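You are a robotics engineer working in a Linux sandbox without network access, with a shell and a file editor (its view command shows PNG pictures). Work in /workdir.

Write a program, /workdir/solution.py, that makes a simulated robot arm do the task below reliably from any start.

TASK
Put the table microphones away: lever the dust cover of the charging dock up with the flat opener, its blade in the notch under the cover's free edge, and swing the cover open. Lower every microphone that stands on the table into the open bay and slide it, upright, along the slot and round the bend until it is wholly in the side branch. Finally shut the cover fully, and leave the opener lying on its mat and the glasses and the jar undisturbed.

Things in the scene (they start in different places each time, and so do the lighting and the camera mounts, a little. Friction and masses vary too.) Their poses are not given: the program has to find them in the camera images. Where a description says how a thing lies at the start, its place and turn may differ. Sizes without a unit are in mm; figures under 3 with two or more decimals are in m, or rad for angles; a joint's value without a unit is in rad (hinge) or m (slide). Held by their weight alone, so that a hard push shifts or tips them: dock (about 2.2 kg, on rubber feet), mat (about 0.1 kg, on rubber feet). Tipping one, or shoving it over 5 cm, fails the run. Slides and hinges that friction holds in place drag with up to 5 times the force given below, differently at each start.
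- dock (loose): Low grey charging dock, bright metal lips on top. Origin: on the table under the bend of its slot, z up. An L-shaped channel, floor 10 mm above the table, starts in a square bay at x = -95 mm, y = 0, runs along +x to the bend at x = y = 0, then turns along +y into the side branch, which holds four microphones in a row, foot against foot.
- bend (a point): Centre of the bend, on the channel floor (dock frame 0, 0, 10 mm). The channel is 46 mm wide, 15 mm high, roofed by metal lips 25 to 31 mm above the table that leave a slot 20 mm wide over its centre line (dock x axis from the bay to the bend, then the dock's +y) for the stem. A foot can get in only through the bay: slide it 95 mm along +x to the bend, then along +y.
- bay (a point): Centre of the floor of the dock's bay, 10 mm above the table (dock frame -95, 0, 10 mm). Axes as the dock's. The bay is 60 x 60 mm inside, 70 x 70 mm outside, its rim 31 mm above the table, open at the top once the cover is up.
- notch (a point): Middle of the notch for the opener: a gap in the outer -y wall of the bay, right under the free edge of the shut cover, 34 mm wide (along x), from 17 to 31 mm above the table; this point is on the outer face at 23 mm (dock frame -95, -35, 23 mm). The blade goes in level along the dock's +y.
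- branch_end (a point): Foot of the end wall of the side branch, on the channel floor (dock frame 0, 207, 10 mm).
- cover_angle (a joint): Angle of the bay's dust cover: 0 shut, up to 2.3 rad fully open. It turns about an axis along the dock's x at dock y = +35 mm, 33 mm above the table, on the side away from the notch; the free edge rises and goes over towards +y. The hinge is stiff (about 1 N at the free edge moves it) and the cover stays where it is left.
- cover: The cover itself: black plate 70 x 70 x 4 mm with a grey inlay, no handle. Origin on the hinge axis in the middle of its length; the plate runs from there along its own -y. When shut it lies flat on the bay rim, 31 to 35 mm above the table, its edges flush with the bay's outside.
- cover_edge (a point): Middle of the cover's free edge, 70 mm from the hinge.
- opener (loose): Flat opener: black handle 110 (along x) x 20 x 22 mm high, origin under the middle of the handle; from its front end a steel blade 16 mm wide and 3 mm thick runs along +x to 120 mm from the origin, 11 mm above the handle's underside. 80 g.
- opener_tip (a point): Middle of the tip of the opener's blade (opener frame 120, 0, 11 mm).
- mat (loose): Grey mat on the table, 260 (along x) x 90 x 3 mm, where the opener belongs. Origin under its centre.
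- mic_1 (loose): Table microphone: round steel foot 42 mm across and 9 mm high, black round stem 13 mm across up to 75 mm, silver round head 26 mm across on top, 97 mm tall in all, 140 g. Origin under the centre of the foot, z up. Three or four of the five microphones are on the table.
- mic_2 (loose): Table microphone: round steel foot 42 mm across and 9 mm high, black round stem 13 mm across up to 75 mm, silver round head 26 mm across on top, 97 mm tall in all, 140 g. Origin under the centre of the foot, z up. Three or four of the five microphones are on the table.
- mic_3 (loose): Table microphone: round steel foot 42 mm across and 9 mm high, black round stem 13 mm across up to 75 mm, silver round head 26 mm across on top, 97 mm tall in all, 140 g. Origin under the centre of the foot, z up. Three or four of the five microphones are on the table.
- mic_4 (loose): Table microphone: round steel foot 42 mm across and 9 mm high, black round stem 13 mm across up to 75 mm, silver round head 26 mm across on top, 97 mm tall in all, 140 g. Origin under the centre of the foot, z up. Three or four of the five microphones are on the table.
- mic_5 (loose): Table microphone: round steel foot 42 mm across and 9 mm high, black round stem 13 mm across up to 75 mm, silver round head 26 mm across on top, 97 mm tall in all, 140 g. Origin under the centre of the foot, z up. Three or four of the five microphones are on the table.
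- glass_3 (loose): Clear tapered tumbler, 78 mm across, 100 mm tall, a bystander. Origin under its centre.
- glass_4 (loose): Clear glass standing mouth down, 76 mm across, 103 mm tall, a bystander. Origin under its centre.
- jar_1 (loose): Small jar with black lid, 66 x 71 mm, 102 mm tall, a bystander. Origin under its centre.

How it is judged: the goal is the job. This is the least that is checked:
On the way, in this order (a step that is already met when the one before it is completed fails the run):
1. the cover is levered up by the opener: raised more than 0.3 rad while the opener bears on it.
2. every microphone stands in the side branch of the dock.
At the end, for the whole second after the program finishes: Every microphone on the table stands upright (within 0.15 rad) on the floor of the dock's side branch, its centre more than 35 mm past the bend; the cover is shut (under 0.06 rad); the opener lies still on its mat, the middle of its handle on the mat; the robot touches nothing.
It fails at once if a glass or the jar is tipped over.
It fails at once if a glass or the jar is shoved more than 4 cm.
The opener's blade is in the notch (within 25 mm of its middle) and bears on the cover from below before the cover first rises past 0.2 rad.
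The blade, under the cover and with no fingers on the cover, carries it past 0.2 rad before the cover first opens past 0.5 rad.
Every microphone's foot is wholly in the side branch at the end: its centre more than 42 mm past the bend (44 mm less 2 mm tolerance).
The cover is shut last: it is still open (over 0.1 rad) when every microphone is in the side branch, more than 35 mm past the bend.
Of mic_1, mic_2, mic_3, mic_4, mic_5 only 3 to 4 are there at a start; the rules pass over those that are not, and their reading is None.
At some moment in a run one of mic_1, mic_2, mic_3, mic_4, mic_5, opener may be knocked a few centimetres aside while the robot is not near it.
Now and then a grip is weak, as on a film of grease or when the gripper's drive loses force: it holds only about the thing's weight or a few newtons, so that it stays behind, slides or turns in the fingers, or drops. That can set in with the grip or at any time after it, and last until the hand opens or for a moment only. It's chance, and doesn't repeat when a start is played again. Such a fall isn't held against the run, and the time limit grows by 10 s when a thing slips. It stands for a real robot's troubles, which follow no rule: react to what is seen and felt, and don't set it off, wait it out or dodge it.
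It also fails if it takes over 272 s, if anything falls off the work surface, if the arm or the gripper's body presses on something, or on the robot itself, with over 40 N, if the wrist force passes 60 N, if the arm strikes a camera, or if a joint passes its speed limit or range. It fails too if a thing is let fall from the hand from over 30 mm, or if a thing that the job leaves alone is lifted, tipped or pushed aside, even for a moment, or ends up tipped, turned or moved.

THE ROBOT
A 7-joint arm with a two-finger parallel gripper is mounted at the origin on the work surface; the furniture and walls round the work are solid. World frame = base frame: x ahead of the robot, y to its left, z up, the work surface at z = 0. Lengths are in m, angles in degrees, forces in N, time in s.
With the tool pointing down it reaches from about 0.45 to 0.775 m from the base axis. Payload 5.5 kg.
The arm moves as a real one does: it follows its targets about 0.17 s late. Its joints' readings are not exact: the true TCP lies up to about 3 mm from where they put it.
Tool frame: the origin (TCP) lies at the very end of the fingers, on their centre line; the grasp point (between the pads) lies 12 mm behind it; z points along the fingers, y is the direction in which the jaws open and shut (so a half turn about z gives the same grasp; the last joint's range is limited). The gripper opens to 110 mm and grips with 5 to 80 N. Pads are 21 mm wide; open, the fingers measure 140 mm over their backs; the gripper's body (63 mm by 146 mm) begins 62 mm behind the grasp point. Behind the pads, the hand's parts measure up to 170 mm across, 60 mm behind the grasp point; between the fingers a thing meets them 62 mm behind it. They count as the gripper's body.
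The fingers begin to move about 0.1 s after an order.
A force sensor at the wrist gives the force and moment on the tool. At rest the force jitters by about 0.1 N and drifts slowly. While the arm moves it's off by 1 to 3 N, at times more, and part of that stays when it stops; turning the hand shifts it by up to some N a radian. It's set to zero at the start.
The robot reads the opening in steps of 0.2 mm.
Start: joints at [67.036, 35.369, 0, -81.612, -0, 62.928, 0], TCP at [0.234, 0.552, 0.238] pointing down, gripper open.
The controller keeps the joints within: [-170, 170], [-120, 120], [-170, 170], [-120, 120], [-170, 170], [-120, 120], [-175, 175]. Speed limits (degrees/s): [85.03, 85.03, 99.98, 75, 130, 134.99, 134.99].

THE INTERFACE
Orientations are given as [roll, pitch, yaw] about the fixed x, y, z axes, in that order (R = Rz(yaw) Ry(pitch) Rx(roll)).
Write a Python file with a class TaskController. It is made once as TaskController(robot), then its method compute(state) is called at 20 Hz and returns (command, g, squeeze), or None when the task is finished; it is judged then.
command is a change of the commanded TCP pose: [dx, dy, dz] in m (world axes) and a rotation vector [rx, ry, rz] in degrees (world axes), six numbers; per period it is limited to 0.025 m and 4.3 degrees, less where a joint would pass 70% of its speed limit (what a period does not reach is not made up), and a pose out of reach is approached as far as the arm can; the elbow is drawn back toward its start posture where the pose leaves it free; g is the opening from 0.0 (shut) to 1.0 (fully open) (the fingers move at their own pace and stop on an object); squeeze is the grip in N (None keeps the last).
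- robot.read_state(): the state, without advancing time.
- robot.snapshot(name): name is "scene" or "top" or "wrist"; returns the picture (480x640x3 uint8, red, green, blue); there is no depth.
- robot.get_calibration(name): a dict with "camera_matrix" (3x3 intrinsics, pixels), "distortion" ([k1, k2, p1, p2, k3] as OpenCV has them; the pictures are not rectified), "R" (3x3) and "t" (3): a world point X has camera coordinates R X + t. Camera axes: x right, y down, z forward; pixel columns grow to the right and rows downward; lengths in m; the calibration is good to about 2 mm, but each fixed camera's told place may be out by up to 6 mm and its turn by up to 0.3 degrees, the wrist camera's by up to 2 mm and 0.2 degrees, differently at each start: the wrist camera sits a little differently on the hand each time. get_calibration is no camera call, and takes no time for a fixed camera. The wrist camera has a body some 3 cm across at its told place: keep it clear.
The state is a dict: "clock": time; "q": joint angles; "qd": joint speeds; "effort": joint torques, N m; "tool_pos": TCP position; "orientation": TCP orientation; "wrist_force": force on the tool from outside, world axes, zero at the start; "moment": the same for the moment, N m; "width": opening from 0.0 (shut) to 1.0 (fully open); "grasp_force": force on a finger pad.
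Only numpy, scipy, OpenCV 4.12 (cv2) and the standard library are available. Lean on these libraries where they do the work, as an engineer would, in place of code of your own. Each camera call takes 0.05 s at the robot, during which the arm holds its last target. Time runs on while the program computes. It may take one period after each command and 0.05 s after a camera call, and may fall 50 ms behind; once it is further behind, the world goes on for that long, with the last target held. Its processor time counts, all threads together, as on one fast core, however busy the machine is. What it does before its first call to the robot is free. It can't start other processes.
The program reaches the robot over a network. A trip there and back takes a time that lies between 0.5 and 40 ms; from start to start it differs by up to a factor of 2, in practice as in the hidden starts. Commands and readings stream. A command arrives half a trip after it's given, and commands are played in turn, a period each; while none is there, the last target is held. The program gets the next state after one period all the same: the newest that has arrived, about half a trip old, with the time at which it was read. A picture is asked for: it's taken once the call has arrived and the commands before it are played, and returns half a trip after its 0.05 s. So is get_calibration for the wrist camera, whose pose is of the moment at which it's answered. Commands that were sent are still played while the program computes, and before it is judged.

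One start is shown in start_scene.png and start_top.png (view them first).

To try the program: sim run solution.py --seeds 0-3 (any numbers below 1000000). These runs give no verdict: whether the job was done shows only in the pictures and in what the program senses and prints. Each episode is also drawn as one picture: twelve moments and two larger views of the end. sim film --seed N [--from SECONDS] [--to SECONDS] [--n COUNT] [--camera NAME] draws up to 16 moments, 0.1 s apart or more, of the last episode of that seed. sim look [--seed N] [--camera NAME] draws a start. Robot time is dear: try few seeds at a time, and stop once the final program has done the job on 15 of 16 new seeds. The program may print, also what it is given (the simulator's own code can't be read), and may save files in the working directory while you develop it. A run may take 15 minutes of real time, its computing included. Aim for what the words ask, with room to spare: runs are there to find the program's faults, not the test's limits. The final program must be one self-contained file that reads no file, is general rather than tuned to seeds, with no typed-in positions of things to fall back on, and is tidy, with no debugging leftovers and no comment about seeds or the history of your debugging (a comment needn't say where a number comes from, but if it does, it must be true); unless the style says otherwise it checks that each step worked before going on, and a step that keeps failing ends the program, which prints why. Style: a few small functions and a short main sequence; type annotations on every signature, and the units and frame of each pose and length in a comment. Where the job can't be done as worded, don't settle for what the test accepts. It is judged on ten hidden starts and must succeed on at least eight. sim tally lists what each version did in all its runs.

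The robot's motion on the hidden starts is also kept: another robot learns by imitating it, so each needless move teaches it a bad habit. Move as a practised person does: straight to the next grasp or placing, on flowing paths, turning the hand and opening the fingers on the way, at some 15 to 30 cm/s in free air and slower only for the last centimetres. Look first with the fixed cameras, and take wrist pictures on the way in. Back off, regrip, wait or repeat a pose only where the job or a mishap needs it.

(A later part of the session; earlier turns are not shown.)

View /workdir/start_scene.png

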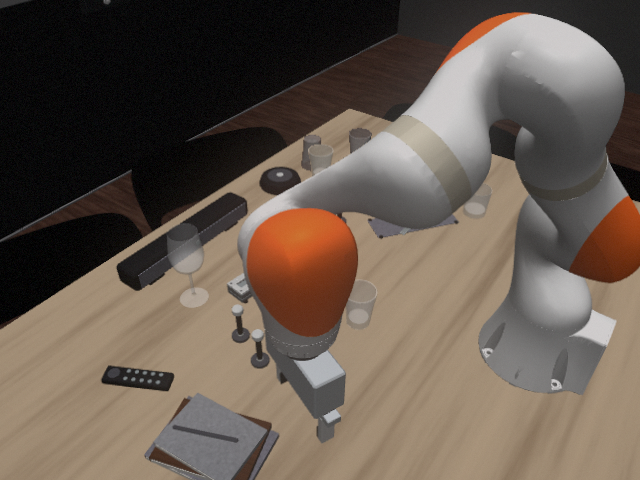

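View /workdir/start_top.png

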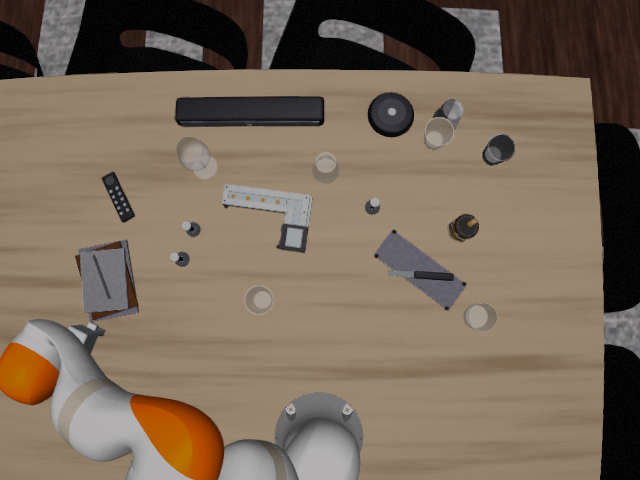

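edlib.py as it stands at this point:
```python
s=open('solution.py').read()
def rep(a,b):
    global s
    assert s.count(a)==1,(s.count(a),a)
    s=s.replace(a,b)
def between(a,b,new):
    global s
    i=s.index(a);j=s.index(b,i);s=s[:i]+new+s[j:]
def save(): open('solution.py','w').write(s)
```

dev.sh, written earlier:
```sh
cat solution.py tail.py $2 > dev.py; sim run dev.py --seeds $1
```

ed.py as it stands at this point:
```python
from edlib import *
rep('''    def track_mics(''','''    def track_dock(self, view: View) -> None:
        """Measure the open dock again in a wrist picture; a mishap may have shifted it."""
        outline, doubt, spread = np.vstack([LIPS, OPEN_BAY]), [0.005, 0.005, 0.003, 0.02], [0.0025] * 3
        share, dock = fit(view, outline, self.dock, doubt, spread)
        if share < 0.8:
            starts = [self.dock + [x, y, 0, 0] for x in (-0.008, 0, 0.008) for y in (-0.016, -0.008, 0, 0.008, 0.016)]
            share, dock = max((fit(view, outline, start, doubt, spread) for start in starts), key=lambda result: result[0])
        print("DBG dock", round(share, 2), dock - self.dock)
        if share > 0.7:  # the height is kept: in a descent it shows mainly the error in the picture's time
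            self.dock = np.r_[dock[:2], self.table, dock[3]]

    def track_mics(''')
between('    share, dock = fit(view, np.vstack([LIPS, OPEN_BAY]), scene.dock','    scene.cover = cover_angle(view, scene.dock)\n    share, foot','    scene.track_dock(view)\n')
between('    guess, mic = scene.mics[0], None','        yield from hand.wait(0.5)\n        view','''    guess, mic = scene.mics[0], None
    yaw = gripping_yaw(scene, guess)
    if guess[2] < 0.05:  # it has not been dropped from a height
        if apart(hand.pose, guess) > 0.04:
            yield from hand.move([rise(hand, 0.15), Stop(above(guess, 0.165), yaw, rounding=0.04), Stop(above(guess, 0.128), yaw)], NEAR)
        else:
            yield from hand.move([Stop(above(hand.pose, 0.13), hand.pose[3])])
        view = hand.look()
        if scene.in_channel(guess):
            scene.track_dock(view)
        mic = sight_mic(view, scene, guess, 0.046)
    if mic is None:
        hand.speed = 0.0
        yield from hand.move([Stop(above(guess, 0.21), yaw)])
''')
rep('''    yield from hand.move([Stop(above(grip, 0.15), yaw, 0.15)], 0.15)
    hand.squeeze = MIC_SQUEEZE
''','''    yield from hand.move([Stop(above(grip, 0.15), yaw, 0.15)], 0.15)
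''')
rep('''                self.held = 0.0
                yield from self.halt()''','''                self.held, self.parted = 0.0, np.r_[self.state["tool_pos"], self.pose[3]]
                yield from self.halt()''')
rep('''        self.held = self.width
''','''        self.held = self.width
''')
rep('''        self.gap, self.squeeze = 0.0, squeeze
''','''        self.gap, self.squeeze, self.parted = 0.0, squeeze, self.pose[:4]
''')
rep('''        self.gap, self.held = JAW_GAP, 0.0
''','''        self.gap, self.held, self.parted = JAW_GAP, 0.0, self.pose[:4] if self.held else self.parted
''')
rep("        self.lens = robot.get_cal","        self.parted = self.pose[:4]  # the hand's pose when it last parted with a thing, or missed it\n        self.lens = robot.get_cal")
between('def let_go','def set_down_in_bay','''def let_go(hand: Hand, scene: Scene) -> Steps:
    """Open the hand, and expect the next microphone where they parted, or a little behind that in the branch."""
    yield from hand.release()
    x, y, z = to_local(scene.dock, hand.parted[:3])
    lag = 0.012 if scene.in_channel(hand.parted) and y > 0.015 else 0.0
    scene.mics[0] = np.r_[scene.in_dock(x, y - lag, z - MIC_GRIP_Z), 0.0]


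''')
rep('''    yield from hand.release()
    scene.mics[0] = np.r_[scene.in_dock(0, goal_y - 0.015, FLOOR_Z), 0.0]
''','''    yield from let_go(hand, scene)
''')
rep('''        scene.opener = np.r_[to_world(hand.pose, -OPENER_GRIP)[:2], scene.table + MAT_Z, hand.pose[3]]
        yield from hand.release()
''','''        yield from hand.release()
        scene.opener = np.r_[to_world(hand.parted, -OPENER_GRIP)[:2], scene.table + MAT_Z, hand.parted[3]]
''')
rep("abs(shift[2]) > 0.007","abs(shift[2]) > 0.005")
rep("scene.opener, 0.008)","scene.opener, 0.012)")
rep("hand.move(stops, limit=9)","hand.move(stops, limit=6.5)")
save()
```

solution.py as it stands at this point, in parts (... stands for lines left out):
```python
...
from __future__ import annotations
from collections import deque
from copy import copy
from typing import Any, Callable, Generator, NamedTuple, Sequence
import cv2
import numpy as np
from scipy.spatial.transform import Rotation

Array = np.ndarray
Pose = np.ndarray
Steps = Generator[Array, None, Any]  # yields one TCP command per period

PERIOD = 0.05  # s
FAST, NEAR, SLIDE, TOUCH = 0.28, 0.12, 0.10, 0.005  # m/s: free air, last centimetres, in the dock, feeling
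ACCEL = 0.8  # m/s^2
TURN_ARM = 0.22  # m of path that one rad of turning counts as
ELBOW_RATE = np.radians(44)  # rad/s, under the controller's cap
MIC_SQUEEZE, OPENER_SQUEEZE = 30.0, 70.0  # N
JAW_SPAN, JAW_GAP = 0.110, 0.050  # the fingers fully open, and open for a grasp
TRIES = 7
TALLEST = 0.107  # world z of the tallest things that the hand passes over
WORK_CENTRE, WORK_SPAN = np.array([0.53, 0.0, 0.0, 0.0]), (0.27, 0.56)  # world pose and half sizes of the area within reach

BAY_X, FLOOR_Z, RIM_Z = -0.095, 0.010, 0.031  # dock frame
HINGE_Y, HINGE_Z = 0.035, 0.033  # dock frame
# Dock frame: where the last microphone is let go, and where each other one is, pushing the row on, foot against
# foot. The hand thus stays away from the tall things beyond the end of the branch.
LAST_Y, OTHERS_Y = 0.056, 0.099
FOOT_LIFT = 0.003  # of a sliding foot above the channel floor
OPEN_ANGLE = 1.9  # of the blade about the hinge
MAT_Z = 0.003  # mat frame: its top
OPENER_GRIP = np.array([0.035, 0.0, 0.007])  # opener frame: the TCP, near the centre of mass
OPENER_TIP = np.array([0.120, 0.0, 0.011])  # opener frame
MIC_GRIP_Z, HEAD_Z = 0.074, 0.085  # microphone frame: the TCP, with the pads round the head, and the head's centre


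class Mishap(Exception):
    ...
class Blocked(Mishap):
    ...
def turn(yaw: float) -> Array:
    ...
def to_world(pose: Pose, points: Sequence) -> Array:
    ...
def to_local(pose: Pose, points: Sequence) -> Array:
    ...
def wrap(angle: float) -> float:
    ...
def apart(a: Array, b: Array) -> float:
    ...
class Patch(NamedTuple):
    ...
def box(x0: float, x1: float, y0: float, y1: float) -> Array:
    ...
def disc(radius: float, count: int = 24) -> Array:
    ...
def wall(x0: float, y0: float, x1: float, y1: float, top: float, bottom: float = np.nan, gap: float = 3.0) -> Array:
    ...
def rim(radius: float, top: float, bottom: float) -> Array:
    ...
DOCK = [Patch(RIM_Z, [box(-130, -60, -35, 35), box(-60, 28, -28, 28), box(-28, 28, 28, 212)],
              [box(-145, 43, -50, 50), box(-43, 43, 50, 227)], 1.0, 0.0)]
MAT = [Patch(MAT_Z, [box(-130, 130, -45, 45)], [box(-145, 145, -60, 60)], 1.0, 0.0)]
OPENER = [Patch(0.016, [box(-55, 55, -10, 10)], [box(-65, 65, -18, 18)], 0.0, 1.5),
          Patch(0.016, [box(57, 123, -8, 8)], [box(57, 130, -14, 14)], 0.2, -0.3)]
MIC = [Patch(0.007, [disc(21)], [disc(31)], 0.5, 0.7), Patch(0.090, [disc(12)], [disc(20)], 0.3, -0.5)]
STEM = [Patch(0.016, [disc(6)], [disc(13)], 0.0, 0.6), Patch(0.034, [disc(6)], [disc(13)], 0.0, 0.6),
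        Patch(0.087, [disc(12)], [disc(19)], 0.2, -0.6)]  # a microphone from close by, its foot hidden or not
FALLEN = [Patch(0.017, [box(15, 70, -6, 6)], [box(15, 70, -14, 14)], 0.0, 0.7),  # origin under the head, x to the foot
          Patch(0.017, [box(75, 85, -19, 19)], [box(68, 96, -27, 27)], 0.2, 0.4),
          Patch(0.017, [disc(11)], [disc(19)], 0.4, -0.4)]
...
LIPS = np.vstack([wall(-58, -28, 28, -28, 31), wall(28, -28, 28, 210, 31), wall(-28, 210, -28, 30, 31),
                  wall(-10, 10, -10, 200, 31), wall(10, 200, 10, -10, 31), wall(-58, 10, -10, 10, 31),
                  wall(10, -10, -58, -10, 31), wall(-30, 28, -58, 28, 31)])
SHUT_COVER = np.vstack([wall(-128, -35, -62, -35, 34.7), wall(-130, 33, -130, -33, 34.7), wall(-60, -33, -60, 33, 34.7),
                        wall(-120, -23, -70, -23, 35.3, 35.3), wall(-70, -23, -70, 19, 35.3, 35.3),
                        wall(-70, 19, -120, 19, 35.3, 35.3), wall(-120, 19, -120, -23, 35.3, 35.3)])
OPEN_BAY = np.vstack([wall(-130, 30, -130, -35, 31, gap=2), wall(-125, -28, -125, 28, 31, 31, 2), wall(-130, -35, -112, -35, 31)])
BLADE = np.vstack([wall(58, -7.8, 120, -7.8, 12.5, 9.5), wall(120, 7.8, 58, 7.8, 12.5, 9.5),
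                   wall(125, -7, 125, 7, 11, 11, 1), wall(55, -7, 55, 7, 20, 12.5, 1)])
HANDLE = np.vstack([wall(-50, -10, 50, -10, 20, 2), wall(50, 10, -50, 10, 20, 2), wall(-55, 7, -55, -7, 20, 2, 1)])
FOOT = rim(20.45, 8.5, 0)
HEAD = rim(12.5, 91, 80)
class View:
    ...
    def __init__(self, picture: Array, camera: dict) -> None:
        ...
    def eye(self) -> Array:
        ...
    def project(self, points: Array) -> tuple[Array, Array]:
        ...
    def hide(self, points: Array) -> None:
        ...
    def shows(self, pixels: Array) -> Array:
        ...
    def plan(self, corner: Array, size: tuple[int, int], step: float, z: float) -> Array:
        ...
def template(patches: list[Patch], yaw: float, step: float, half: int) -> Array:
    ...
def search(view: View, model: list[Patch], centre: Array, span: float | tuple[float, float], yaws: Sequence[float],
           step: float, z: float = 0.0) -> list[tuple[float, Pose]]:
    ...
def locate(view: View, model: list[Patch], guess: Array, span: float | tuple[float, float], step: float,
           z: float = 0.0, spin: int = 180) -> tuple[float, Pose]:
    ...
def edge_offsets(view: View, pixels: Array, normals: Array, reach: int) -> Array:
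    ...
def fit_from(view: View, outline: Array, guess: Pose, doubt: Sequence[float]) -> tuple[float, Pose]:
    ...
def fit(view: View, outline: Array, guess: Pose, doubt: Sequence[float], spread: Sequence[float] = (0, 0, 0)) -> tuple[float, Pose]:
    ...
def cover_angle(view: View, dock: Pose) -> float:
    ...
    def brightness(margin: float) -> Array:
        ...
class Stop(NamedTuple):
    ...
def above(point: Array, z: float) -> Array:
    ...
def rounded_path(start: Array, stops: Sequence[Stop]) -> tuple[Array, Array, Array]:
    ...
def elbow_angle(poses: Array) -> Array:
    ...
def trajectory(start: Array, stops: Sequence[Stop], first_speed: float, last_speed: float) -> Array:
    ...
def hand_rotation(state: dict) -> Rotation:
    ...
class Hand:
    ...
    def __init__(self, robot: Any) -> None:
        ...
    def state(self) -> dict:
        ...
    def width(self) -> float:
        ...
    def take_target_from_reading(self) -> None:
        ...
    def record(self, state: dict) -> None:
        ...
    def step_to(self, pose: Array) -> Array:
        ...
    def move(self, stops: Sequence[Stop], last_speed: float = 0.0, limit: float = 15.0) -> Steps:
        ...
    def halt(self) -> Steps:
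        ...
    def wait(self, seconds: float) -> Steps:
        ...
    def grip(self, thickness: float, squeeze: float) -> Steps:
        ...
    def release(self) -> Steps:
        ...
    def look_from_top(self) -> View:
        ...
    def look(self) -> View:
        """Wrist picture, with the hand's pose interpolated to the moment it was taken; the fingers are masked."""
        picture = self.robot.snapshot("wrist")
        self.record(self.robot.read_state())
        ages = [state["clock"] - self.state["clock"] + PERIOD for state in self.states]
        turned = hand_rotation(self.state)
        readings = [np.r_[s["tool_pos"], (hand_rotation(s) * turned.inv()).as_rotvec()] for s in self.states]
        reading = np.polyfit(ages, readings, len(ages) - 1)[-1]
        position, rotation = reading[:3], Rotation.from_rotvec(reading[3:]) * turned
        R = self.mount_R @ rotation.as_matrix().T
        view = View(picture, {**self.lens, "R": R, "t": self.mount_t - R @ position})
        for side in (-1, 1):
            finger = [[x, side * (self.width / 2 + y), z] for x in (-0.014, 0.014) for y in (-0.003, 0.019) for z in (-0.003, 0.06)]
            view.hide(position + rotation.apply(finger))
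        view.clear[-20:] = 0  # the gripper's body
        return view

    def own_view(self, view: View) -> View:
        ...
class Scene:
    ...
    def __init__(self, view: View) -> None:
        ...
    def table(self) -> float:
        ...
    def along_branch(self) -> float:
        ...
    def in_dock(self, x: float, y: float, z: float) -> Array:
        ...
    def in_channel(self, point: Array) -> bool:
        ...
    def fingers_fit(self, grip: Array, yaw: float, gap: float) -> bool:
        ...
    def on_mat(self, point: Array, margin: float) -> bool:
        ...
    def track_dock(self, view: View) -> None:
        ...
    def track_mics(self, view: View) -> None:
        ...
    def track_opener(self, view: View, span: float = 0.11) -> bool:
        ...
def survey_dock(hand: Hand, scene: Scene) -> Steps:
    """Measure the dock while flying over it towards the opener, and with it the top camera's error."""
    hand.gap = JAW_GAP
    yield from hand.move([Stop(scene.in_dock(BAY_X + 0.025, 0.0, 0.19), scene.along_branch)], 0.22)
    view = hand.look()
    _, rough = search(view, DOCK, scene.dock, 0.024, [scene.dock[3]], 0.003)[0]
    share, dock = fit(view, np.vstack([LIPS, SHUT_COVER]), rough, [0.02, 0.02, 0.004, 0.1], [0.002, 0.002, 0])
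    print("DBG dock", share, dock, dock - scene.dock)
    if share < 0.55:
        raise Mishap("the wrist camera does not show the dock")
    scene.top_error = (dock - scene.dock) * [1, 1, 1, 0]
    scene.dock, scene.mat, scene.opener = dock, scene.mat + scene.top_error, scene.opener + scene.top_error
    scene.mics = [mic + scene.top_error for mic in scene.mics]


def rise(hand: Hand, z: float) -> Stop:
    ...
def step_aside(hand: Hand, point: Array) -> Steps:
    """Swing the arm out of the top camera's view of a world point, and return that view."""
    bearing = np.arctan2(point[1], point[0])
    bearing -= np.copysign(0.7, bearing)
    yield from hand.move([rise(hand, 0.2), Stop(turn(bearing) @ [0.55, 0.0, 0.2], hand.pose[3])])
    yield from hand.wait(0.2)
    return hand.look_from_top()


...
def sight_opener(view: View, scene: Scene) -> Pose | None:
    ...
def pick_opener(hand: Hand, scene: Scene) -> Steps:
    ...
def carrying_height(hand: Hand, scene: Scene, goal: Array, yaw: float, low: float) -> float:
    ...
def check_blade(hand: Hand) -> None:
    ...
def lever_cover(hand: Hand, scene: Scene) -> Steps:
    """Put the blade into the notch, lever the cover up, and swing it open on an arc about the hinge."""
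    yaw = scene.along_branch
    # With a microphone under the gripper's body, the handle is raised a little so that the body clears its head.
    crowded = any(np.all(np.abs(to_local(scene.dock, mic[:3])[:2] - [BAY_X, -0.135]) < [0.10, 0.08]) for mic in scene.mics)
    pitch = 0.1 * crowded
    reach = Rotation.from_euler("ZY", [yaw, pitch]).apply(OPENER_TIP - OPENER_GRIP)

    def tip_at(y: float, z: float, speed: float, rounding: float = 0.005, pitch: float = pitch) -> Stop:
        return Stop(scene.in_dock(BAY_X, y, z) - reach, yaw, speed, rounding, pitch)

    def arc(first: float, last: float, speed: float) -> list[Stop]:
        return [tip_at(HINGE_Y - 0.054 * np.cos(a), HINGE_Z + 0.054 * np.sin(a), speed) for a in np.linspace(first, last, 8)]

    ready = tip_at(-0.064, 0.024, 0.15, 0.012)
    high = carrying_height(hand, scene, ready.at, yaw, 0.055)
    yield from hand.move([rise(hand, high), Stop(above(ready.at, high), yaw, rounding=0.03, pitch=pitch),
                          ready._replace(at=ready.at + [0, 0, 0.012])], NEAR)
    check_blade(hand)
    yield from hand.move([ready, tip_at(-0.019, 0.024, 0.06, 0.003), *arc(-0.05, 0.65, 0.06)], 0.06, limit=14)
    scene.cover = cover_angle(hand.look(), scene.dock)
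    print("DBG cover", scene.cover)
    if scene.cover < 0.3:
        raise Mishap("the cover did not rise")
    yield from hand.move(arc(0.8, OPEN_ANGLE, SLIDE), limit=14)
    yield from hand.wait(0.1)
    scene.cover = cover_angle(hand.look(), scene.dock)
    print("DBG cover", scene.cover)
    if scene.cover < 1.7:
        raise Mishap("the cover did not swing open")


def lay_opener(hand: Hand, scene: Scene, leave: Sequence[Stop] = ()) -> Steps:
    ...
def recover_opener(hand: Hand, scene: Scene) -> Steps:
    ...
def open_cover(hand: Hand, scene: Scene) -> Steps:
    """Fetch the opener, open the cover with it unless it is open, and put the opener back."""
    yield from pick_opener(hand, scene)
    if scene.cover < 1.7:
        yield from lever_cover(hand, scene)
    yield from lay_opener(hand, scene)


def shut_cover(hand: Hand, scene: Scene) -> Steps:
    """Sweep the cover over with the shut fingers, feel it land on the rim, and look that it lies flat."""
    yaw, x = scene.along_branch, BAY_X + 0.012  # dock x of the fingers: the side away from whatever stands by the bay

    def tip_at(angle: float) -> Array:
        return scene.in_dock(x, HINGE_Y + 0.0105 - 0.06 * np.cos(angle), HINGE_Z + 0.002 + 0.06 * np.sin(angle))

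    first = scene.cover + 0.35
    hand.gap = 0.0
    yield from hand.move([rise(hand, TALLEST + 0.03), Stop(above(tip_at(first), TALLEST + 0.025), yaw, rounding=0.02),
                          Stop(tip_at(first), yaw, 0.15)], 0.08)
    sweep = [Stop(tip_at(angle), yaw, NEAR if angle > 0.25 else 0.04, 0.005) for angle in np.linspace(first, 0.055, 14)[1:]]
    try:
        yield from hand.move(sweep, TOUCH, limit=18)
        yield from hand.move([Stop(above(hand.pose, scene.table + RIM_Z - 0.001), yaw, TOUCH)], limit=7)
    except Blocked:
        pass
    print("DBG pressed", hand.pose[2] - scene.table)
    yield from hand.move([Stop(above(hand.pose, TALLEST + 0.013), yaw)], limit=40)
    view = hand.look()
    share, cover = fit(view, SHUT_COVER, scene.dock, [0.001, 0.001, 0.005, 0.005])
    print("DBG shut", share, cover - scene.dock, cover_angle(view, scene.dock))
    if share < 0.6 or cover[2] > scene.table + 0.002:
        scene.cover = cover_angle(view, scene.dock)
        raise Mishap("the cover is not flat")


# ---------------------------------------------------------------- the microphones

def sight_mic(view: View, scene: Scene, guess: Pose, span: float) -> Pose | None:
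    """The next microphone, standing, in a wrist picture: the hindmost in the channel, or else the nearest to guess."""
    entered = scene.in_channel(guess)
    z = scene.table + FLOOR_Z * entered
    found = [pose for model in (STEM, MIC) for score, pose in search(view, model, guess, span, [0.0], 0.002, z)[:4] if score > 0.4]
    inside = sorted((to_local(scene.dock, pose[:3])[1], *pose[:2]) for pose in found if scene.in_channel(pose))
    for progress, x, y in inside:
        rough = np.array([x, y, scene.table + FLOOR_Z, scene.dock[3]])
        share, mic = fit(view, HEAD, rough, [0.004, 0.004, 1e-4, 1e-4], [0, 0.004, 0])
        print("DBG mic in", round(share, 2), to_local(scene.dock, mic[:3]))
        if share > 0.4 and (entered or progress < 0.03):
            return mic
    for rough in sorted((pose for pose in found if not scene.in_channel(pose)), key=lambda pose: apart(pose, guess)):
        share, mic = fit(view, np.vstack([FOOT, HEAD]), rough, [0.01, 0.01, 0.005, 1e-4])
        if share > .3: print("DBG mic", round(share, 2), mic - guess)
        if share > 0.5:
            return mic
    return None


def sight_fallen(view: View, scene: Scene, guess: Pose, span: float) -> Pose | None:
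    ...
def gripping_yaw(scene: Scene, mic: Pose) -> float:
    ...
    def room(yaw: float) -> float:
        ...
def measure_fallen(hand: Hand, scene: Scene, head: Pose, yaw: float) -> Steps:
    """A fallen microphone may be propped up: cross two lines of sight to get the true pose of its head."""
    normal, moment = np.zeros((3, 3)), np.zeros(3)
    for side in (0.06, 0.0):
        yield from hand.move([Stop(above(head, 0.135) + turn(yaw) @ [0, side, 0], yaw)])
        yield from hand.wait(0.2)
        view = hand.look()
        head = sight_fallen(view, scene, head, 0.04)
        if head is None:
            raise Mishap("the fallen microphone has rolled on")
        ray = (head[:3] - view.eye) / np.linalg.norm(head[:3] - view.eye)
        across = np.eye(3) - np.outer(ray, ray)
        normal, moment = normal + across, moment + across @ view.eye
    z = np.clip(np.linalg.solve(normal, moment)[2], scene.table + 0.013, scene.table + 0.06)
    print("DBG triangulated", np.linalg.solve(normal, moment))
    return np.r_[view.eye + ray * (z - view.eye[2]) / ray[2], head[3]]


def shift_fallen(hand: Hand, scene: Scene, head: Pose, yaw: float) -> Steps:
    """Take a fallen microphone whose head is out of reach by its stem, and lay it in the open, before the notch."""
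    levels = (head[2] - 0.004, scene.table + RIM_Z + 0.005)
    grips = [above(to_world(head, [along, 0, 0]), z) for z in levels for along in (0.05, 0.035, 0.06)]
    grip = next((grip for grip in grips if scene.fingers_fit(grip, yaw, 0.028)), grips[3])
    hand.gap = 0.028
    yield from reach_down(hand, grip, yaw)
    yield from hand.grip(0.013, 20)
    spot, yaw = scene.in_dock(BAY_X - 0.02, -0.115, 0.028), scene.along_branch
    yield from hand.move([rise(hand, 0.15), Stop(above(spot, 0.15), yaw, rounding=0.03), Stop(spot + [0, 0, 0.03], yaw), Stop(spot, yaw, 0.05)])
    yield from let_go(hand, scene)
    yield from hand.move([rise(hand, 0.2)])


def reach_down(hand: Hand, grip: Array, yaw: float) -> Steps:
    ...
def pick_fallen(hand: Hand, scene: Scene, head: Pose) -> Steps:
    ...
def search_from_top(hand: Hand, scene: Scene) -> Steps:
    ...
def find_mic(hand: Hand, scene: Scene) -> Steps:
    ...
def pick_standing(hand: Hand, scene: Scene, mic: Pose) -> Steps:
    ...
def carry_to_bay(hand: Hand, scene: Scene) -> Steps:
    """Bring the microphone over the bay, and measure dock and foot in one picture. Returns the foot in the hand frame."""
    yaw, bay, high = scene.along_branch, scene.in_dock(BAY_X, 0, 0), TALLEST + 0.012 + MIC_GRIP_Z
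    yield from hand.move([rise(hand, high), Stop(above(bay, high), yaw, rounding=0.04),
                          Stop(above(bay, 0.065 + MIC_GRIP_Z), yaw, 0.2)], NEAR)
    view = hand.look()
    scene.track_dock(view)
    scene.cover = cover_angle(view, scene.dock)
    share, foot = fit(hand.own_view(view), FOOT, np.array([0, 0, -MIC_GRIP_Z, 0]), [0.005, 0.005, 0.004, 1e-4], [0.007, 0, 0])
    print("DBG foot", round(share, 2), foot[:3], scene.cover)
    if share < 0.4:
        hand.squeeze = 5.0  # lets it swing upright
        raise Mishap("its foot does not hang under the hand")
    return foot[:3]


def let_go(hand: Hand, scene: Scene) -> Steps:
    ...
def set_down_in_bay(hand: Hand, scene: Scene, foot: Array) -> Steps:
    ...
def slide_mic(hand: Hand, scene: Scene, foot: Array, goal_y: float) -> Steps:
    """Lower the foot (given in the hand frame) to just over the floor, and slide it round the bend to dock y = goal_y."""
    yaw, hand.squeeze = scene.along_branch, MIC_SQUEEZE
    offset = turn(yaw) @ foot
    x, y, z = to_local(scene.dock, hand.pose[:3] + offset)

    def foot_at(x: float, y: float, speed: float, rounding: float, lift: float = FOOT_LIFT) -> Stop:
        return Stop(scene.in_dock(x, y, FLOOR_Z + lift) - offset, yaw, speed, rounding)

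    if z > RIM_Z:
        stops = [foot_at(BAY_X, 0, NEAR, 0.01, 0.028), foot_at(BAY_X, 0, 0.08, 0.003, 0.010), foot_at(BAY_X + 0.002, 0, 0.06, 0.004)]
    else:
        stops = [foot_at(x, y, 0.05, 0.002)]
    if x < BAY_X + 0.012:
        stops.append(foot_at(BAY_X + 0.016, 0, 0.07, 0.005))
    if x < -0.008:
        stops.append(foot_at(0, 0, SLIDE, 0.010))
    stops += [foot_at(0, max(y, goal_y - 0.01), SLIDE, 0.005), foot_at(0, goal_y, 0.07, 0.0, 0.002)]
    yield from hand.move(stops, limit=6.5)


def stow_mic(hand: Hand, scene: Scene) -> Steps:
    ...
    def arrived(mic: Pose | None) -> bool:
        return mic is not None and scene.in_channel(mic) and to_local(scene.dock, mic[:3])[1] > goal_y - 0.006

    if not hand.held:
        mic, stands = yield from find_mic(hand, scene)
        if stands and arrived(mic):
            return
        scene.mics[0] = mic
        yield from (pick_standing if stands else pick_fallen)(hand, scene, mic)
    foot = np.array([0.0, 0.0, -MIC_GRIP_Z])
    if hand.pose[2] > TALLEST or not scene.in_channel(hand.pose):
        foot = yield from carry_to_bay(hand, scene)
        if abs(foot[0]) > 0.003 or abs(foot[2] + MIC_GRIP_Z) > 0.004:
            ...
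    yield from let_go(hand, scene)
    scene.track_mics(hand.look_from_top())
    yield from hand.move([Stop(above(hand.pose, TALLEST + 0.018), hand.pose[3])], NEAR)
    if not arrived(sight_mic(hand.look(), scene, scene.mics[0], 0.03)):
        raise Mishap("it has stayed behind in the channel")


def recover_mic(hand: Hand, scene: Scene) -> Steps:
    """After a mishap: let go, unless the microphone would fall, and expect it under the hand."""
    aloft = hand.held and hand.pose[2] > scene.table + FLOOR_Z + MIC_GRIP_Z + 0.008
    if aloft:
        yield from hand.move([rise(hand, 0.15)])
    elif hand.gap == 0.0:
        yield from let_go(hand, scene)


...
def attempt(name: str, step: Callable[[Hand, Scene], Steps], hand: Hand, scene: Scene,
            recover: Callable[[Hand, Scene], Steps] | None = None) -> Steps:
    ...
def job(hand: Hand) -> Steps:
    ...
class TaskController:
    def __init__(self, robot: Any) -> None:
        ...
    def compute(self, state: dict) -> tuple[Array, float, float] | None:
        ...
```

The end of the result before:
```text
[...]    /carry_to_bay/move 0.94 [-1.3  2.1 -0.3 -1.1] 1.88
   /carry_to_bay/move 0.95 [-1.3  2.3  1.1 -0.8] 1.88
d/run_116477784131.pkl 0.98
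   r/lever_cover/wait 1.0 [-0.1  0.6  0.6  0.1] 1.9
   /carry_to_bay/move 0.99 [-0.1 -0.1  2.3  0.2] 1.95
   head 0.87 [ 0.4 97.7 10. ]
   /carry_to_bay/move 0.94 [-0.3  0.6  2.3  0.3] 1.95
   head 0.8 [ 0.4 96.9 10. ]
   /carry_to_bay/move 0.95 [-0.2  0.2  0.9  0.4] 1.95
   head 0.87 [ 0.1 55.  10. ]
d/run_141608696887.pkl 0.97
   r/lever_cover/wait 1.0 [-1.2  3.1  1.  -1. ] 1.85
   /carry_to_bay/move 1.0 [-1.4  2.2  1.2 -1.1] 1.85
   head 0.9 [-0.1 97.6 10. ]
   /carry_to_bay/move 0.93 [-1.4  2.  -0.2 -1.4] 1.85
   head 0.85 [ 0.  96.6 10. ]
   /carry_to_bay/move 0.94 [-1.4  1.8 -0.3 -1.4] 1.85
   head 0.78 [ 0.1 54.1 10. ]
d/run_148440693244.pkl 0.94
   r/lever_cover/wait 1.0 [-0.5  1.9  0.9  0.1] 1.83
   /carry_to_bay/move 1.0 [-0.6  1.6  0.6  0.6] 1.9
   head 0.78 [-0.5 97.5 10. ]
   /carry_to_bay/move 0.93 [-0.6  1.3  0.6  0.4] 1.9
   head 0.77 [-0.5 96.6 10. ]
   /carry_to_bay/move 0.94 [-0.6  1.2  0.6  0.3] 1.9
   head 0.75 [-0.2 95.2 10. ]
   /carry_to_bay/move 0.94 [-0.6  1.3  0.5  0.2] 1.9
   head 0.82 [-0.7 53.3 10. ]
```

```bash
cd /workdir; cat > ed.py <<'E'
from edlib import *
rep("OPEN_ANGLE = 1.9  # of the blade about the hinge","OPEN_ANGLE, OPEN_ENOUGH = 1.95, 1.6  # how far the cover is swung, and the least that leaves the bay free")
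rep("PERIOD = 0.05  # s\n","PERIOD = 0.05  # s\nPICTURE_AGE = 0.058  # s from the middle of a picture's exposure to the reading that comes back with it\n")
rep('self.state["clock"] + PERIOD for','self.state["clock"] + PICTURE_AGE for')
rep("    def track_dock(self, view: View) -> None:","    def track_dock(self, view: View, at_rest: bool = False) -> None:")
rep('''        if share > 0.7:  # the height is kept: in a descent it shows mainly the error in the picture's time
            self.dock = np.r_[dock[:2], self.table, dock[3]]''','''        if share > 0.7:  # while the hand rises or sinks, the height shows mainly the error in the picture's time
            self.dock = np.r_[dock[:2], dock[2] if at_rest and share > 0.9 else self.table, dock[3]]''')
rep('''    yield from hand.move([Stop(scene.in_dock(BAY_X + 0.025, 0.0, 0.19), scene.along_branch)], 0.22)
''','''    over = scene.in_dock(BAY_X + 0.025, 0.0, 0.19)
    before = over + 0.02 * (hand.pose[:3] - over) / max(np.linalg.norm(hand.pose[:3] - over), 0.02)
    yield from hand.move([Stop(before, scene.along_branch), Stop(over, scene.along_branch, NEAR)], NEAR)  # slower, against blur
''')
rep('''    if share < 0.55:
        raise Mishap("the wrist camera does not''','''    if share < 0.6:
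        yield from hand.wait(0.3)
        raise Mishap("the wrist camera does not''')
rep('''    yield from hand.wait(0.1)
    scene.cover = cover_angle(hand.look(), scene.dock)
    print("DBG cover", scene.cover)
    if scene.cover < 1.7:''','''    yield from hand.wait(0.1)
    view = hand.look()
    if cover_angle(view, scene.dock) > 1.0:
        scene.track_dock(view, at_rest=True)
    scene.cover = cover_angle(view, scene.dock)
    print("DBG cover", scene.cover)
    if scene.cover < OPEN_ENOUGH:''')
rep("    if scene.cover < 1.7:\n        yield from lever","    if scene.cover < OPEN_ENOUGH:\n        yield from lever")
rep("Stop(above(bay, 0.065 + MIC_GRIP_Z), yaw, 0.2)], NEAR)","Stop(above(bay, 0.054 + MIC_GRIP_Z), yaw, 0.16)], 0.09)")
rep("foot_at(BAY_X, 0, NEAR, 0.01, 0.028)","foot_at(BAY_X, 0, SLIDE, 0.01, 0.028)")
rep('''        if share > 0.5:
            return mic
''','''        if share > 0.5:
            ground = scene.table + MAT_Z * scene.on_mat(mic, -0.01)
            return np.r_[mic[:2], mic[2] if mic[2] > ground + 0.008 else ground, 0.0]
''')
rep("abs(foot[0]) > 0.003 or abs(foot[2] + MIC_GRIP_Z) > 0.004","abs(foot[0]) > 0.003 or foot[2] < -MIC_GRIP_Z - 0.005")
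between('    yield from let_go(hand, scene)\n    scene.track_mics','def recover_mic','''    yield from let_go(hand, scene)
    scene.track_mics(hand.look_from_top())
    if not arrived(fit_in_channel(hand.look(), scene, scene.in_dock(0, goal_y - 0.003, 0))):
        raise Mishap("it has stayed behind in the channel")


''')
rep('''def sight_mic(''','''def fit_in_channel(view: View, scene: Scene, rough: Array) -> Pose | None:
    """A microphone standing in the channel near a world point, by its head: the lips hide its foot."""
    guess = np.r_[rough[:2], scene.table + FLOOR_Z, scene.dock[3]]
    share, mic = fit(view, HEAD, guess, [0.004, 0.004, 1e-4, 1e-4], [0, 0.004, 0])
    print("DBG mic in", round(share, 2), to_local(scene.dock, mic[:3]))
    return mic if share > 0.4 else None


def sight_mic(''')
between('    inside = sorted((to_local','    for rough in sorted((pose for pose in found if not','''
    def progress(pose: Pose) -> float:
        return to_local(scene.dock, pose[:3])[1]

    for rough in sorted((pose for pose in found if scene.in_channel(pose) and (entered or progress(pose) < 0.03)), key=progress):
        if (mic := fit_in_channel(view, scene, rough)) is not None:
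            return mic
''')
rep('''    hand.gap = 0.0
    yield from hand.move([rise(hand, TALLEST + 0.03)''','''    yield from hand.move([Stop(above(hand.pose, max(hand.pose[2], TALLEST + 0.018)), yaw)], 0.18)
    hand.gap = 0.0
    yield from hand.move([rise(hand, TALLEST + 0.035)''')
rep("yaw, TOUCH)], limit=7)","yaw, TOUCH)], limit=9)")
rep('''limit=40)
    view = hand.look()''','''limit=40)
    yield from hand.wait(0.2)
    view = hand.look()''')
rep("cover[2] > scene.table + 0.002:","cover[2] > scene.table + 0.0018:")
save()
E
python3 ed.py; time sh dev.sh 11,15,16,17 | tee o.txt | grep -v "DBG mic in 0.[0-3]"
```

```text
seed 11: ran (49.98 s, 0.94 s of it while the program computed)
  peaks (forces smoothed over 0.04 s; joint_speed as a share of its limit): {'wrist_N': 19.02, 'joint_speed': 0.58}
  printed:
    /workdir/d/rec_722323004583.pkl
    DBG scene 0.8572419881820679 0.9227085709571838 1.160727620124817 [1.05, 1.02, 0.98, 0.67]
    DBG dock 0.8037735849056604 [ 0.6351  0.0583 -0.0004 -0.1893] [ 0.0121  0.0013 -0.0004 -0.0148]
    DBG opener 1.21 0.88 [ 0.4309 -0.2083  0.0023 -4.7776] [-0.0002 -0.0017  0.0027  0.0046]
    DBG blade 1.0 [ 0.0006 -0.0009  0.0013]
    DBG cover 0.45
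    DBG dock 1.0 [-0.0011  0.0017  0.0011  0.0016]
    DBG cover 1.9000000000000001
    DBG mic 0.86 [ 0.0002 -0.0042 -0.0006 -0.    ]
    DBG dock 1.0 [ 0.0001 -0.0006  0.0004 -0.0013]
    DBG foot 0.72 [ 0.005  -0.0017 -0.0762] 2.0
    Stowing a microphone, at 18.4 s: it has shifted in the fingers.
    DBG dock 0.99 [-0.0001  0.0002  0.0015  0.0011]
    DBG mic in 0.93 [-0.0954  0.0015  0.01  ]
    Stowing a microphone, at 21.7 s: something is in the way.
    DBG dock 0.93 [-0.     -0.0006 -0.0008 -0.0004]
    DBG mic in 0.92 [0.0003 0.0138 0.01  ]
    DBG mic in 0.83 [-0.0005  0.0985  0.01  ]
    DBG mic 0.73 [-0.0024 -0.0011  0.0006 -0.    ]
    DBG dock 0.98 [ 0.0001  0.0004  0.0003 -0.    ]
    DBG foot 0.73 [ 0.0002 -0.0001 -0.0733] 2.0
    DBG mic in 0.85 [-0.0006  0.0971  0.01  ]
    DBG mic 0.79 [-0.0041 -0.0015  0.0009  0.    ]
    Stowing a microphone, at 37.1 s: it slipped out of the fingers.
    DBG mic 0.8 [ 0.0016 -0.0005 -0.0298  0.    ]
    DBG dock 0.96 [0.0001 0.     0.0002 0.    ]
    DBG foot 0.7 [ 0.0004 -0.0003 -0.0739] 2.0
    DBG mic in 0.95 [-0.0009  0.055   0.01  ]
    DBG pressed 0.0354777734270637
    DBG shut 0.9365079365079365 [ 0.     -0.0001 -0.0007 -0.0001] 0.0
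    DBG track opener 0.91 [ 0.003   0.     -0.0041  0.    ]
    Done.
seed 15: ran (46.03 s, 0.84 s of it while the program computed)
  peaks (forces smoothed over 0.04 s; joint_speed as a share of its limit): {'wrist_N': 23.17, 'joint_speed': 0.58}
  printed:
    /workdir/d/rec_722331425607.pkl
    DBG scene 0.8560356497764587 0.9043658375740051 0.709441065788269 [0.98, 0.97, 0.92, 0.5]
    DBG dock 0.7211895910780669 [ 0.6102  0.0694  0.0012 -0.1819] [ 0.0002 -0.0036  0.0012 -0.0074]
    DBG opener 0.96 0.97 [ 0.4145 -0.3442  0.004  -4.5243] [ 0.0013 -0.0016  0.0027  0.0135]
    DBG blade 0.99 [0.001  0.001  0.0011]
    DBG cover 0.525
    DBG dock 1.0 [-0.0017  0.0025  0.001   0.0004]
    DBG cover 1.875
    DBG mic 0.68 [ 0.0002  0.0014 -0.002  -0.    ]
    DBG dock 0.99 [-0.0003 -0.0001 -0.0006 -0.0001]
    DBG foot 0.77 [ 0.0003  0.0004 -0.0744] 2.0
    DBG mic in 0.65 [0.0003 0.0984 0.01  ]
    DBG mic 0.71 [-0.0011  0.0009 -0.0014 -0.    ]
    DBG dock 0.94 [ 0.0002 -0.0003  0.0003 -0.0006]
    DBG foot 0.75 [ 0.0007 -0.0002 -0.0742] 2.0
    DBG mic in 0.65 [0.0003 0.0969 0.01  ]
    DBG mic 0.67 [-0.0008  0.0035 -0.0035 -0.    ]
    Stowing a microphone, at 32.9 s: it slipped out of the fingers.
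    DBG mic 0.76 [-0.0009 -0.0003 -0.0289  0.    ]
    DBG dock 0.97 [-0.0001 -0.0001 -0.0009  0.0003]
    DBG foot 0.71 [ 0.0003  0.0002 -0.0748] 2.0
    DBG mic in 0.62 [0.0002 0.0542 0.01  ]
    DBG pressed 0.033759172245765946
    DBG shut 0.8253968253968254 [ 0.0005  0.0004 -0.0003 -0.0005] 0.05000000000000001
    DBG track opener 0.82 [ 0.     0.    -0.004  0.   ]
    Done.
seed 16: ran (43.15 s, 0.82 s of it while the program computed)
  peaks (forces smoothed over 0.04 s; joint_speed as a share of its limit): {'wrist_N': 22.44, 'joint_speed': 0.54}
  printed:
    /workdir/d/rec_723313844967.pkl
    DBG scene 0.859191358089447 0.909317135810852 1.0915957689285278 [1.02, 1.02, 1.01, 0.66]
    DBG dock 0.9695817490494296 [ 0.5852  0.085   0.0021 -0.0612] [0.0082 0.008  0.0021 0.0086]
    DBG opener 1.12 1.0 [ 0.4567 -0.3811  0.0075 -4.1544] [ 0.0015 -0.0021  0.0053 -0.0006]
    DBG blade 0.97 [-0.0004  0.0001  0.001 ]
    DBG cover 0.475
    DBG dock 1.0 [ 0.     -0.0007  0.0001  0.    ]
    DBG cover 1.9500000000000002
    DBG mic 0.85 [-0.0017 -0.0033  0.0014  0.    ]
    DBG dock 1.0 [0.0001 0.0002 0.0018 0.0009]
    DBG foot 0.81 [ 0.001  -0.0008 -0.0773] 2.0
    DBG mic in 0.78 [-0.0003  0.0979  0.01  ]
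    DBG mic 0.8 [-0.0013 -0.0004  0.0016  0.    ]
    DBG dock 0.96 [-0.0001  0.0003  0.003   0.0001]
    DBG foot 0.75 [ 0.0003  0.0003 -0.0745] 2.0
    DBG mic in 0.73 [-0.0008  0.0966  0.01  ]
    DBG mic 0.82 [-0.0006 -0.002   0.0005  0.    ]
    DBG dock 0.96 [ 0.0001 -0.0004  0.0017 -0.0002]
    DBG foot 0.79 [-0.0001 -0.0002 -0.0748] 2.0
    DBG mic in 0.65 [-0.0009  0.0545  0.01  ]
    DBG pressed 0.03371724027702278
    DBG shut 0.9206349206349206 [ 0.0003  0.0003 -0.0006 -0.001 ] 0.05000000000000001
    DBG track opener 0.89 [ 0.      0.     -0.0031  0.    ]
    Done.
seed 17: ran (52.87 s, 0.87 s of it while the program computed)
  peaks (forces smoothed over 0.04 s; joint_speed as a share of its limit): {'wrist_N': 24.1, 'joint_speed': 0.58}
  printed:
    /workdir/d/rec_723191430058.pkl
    DBG scene 0.8361770510673523 0.8932036757469177 0.8988879919052124 [0.99, 0.99, 0.97, 0.95]
    DBG dock 0.9851301115241635 [ 0.6266 -0.0429  0.002  -0.0547] [ 0.0066  0.0001  0.002  -0.0198]
    DBG opener 1.12 0.99 [ 0.4706 -0.3296 -0.0006 -4.3725] [ 0.005  -0.0067 -0.0026 -0.0092]
    DBG blade 0.85 [ 0.0045 -0.0005  0.001 ]
    DBG cover 0.5
    DBG dock 1.0 [ 0.0002 -0.0007  0.0006  0.0003]
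    DBG cover 2.0
    DBG mic 0.85 [ 0.0025 -0.0009  0.001   0.    ]
    DBG dock 1.0 [ 0.     -0.      0.0014  0.0004]
    DBG foot 0.75 [-0.0001 -0.0005 -0.0751] 2.1
    DBG mic in 0.7 [-0.0008  0.0985  0.01  ]
    DBG mic 0.78 [ 0.0024 -0.0017 -0.0003  0.    ]
    DBG dock 0.95 [-0.0001  0.0001  0.0001  0.0001]
    DBG foot 0.77 [ 0.0002 -0.0003 -0.075 ] 2.1
    Stowing a microphone, at 26.6 s: something is in the way.
    DBG dock 0.82 [-0.0002 -0.0004 -0.0011 -0.0012]
    DBG mic in 0.73 [0.0003 0.0552 0.01  ]
    DBG mic in 0.68 [-0.0004  0.0969  0.01  ]
    DBG mic 0.79 [-0.0007 -0.0007  0.0008  0.    ]
    DBG dock 0.96 [0.0002 0.0004 0.0001 0.0013]
    DBG foot 0.75 [ 0.     -0.0003 -0.0752] 2.1
    DBG mic in 0.68 [-0.0009  0.0952  0.01  ]
    DBG mic 0.82 [-0.0015 -0.0012  0.001   0.    ]
    DBG dock 0.95 [ 0.0001  0.0002  0.0015 -0.0002]
    DBG foot 0.71 [-0.0005 -0.0002 -0.0758] 2.1
    DBG mic in 0.85 [-0.001   0.0528  0.01  ]
    DBG pressed 0.033488151462718906
    DBG shut 0.8253968253968254 [ 0.0003 -0.     -0.001  -0.0006] 0.0
    DBG track opener 0.82 [-0.003   0.003  -0.0036  0.    ]
    Done.
seed 11 drawn, picture: /workdir/pics/film_40_11.png
seed 15 drawn, picture: /workdir/pics/film_40_15.png
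seed 16 drawn, picture: /workdir/pics/film_40_16.png
seed 17 drawn, picture: /workdir/pics/film_40_17.png
4 run

real	2m37.277s
user	0m0.052s
sys	0m0.004s
```

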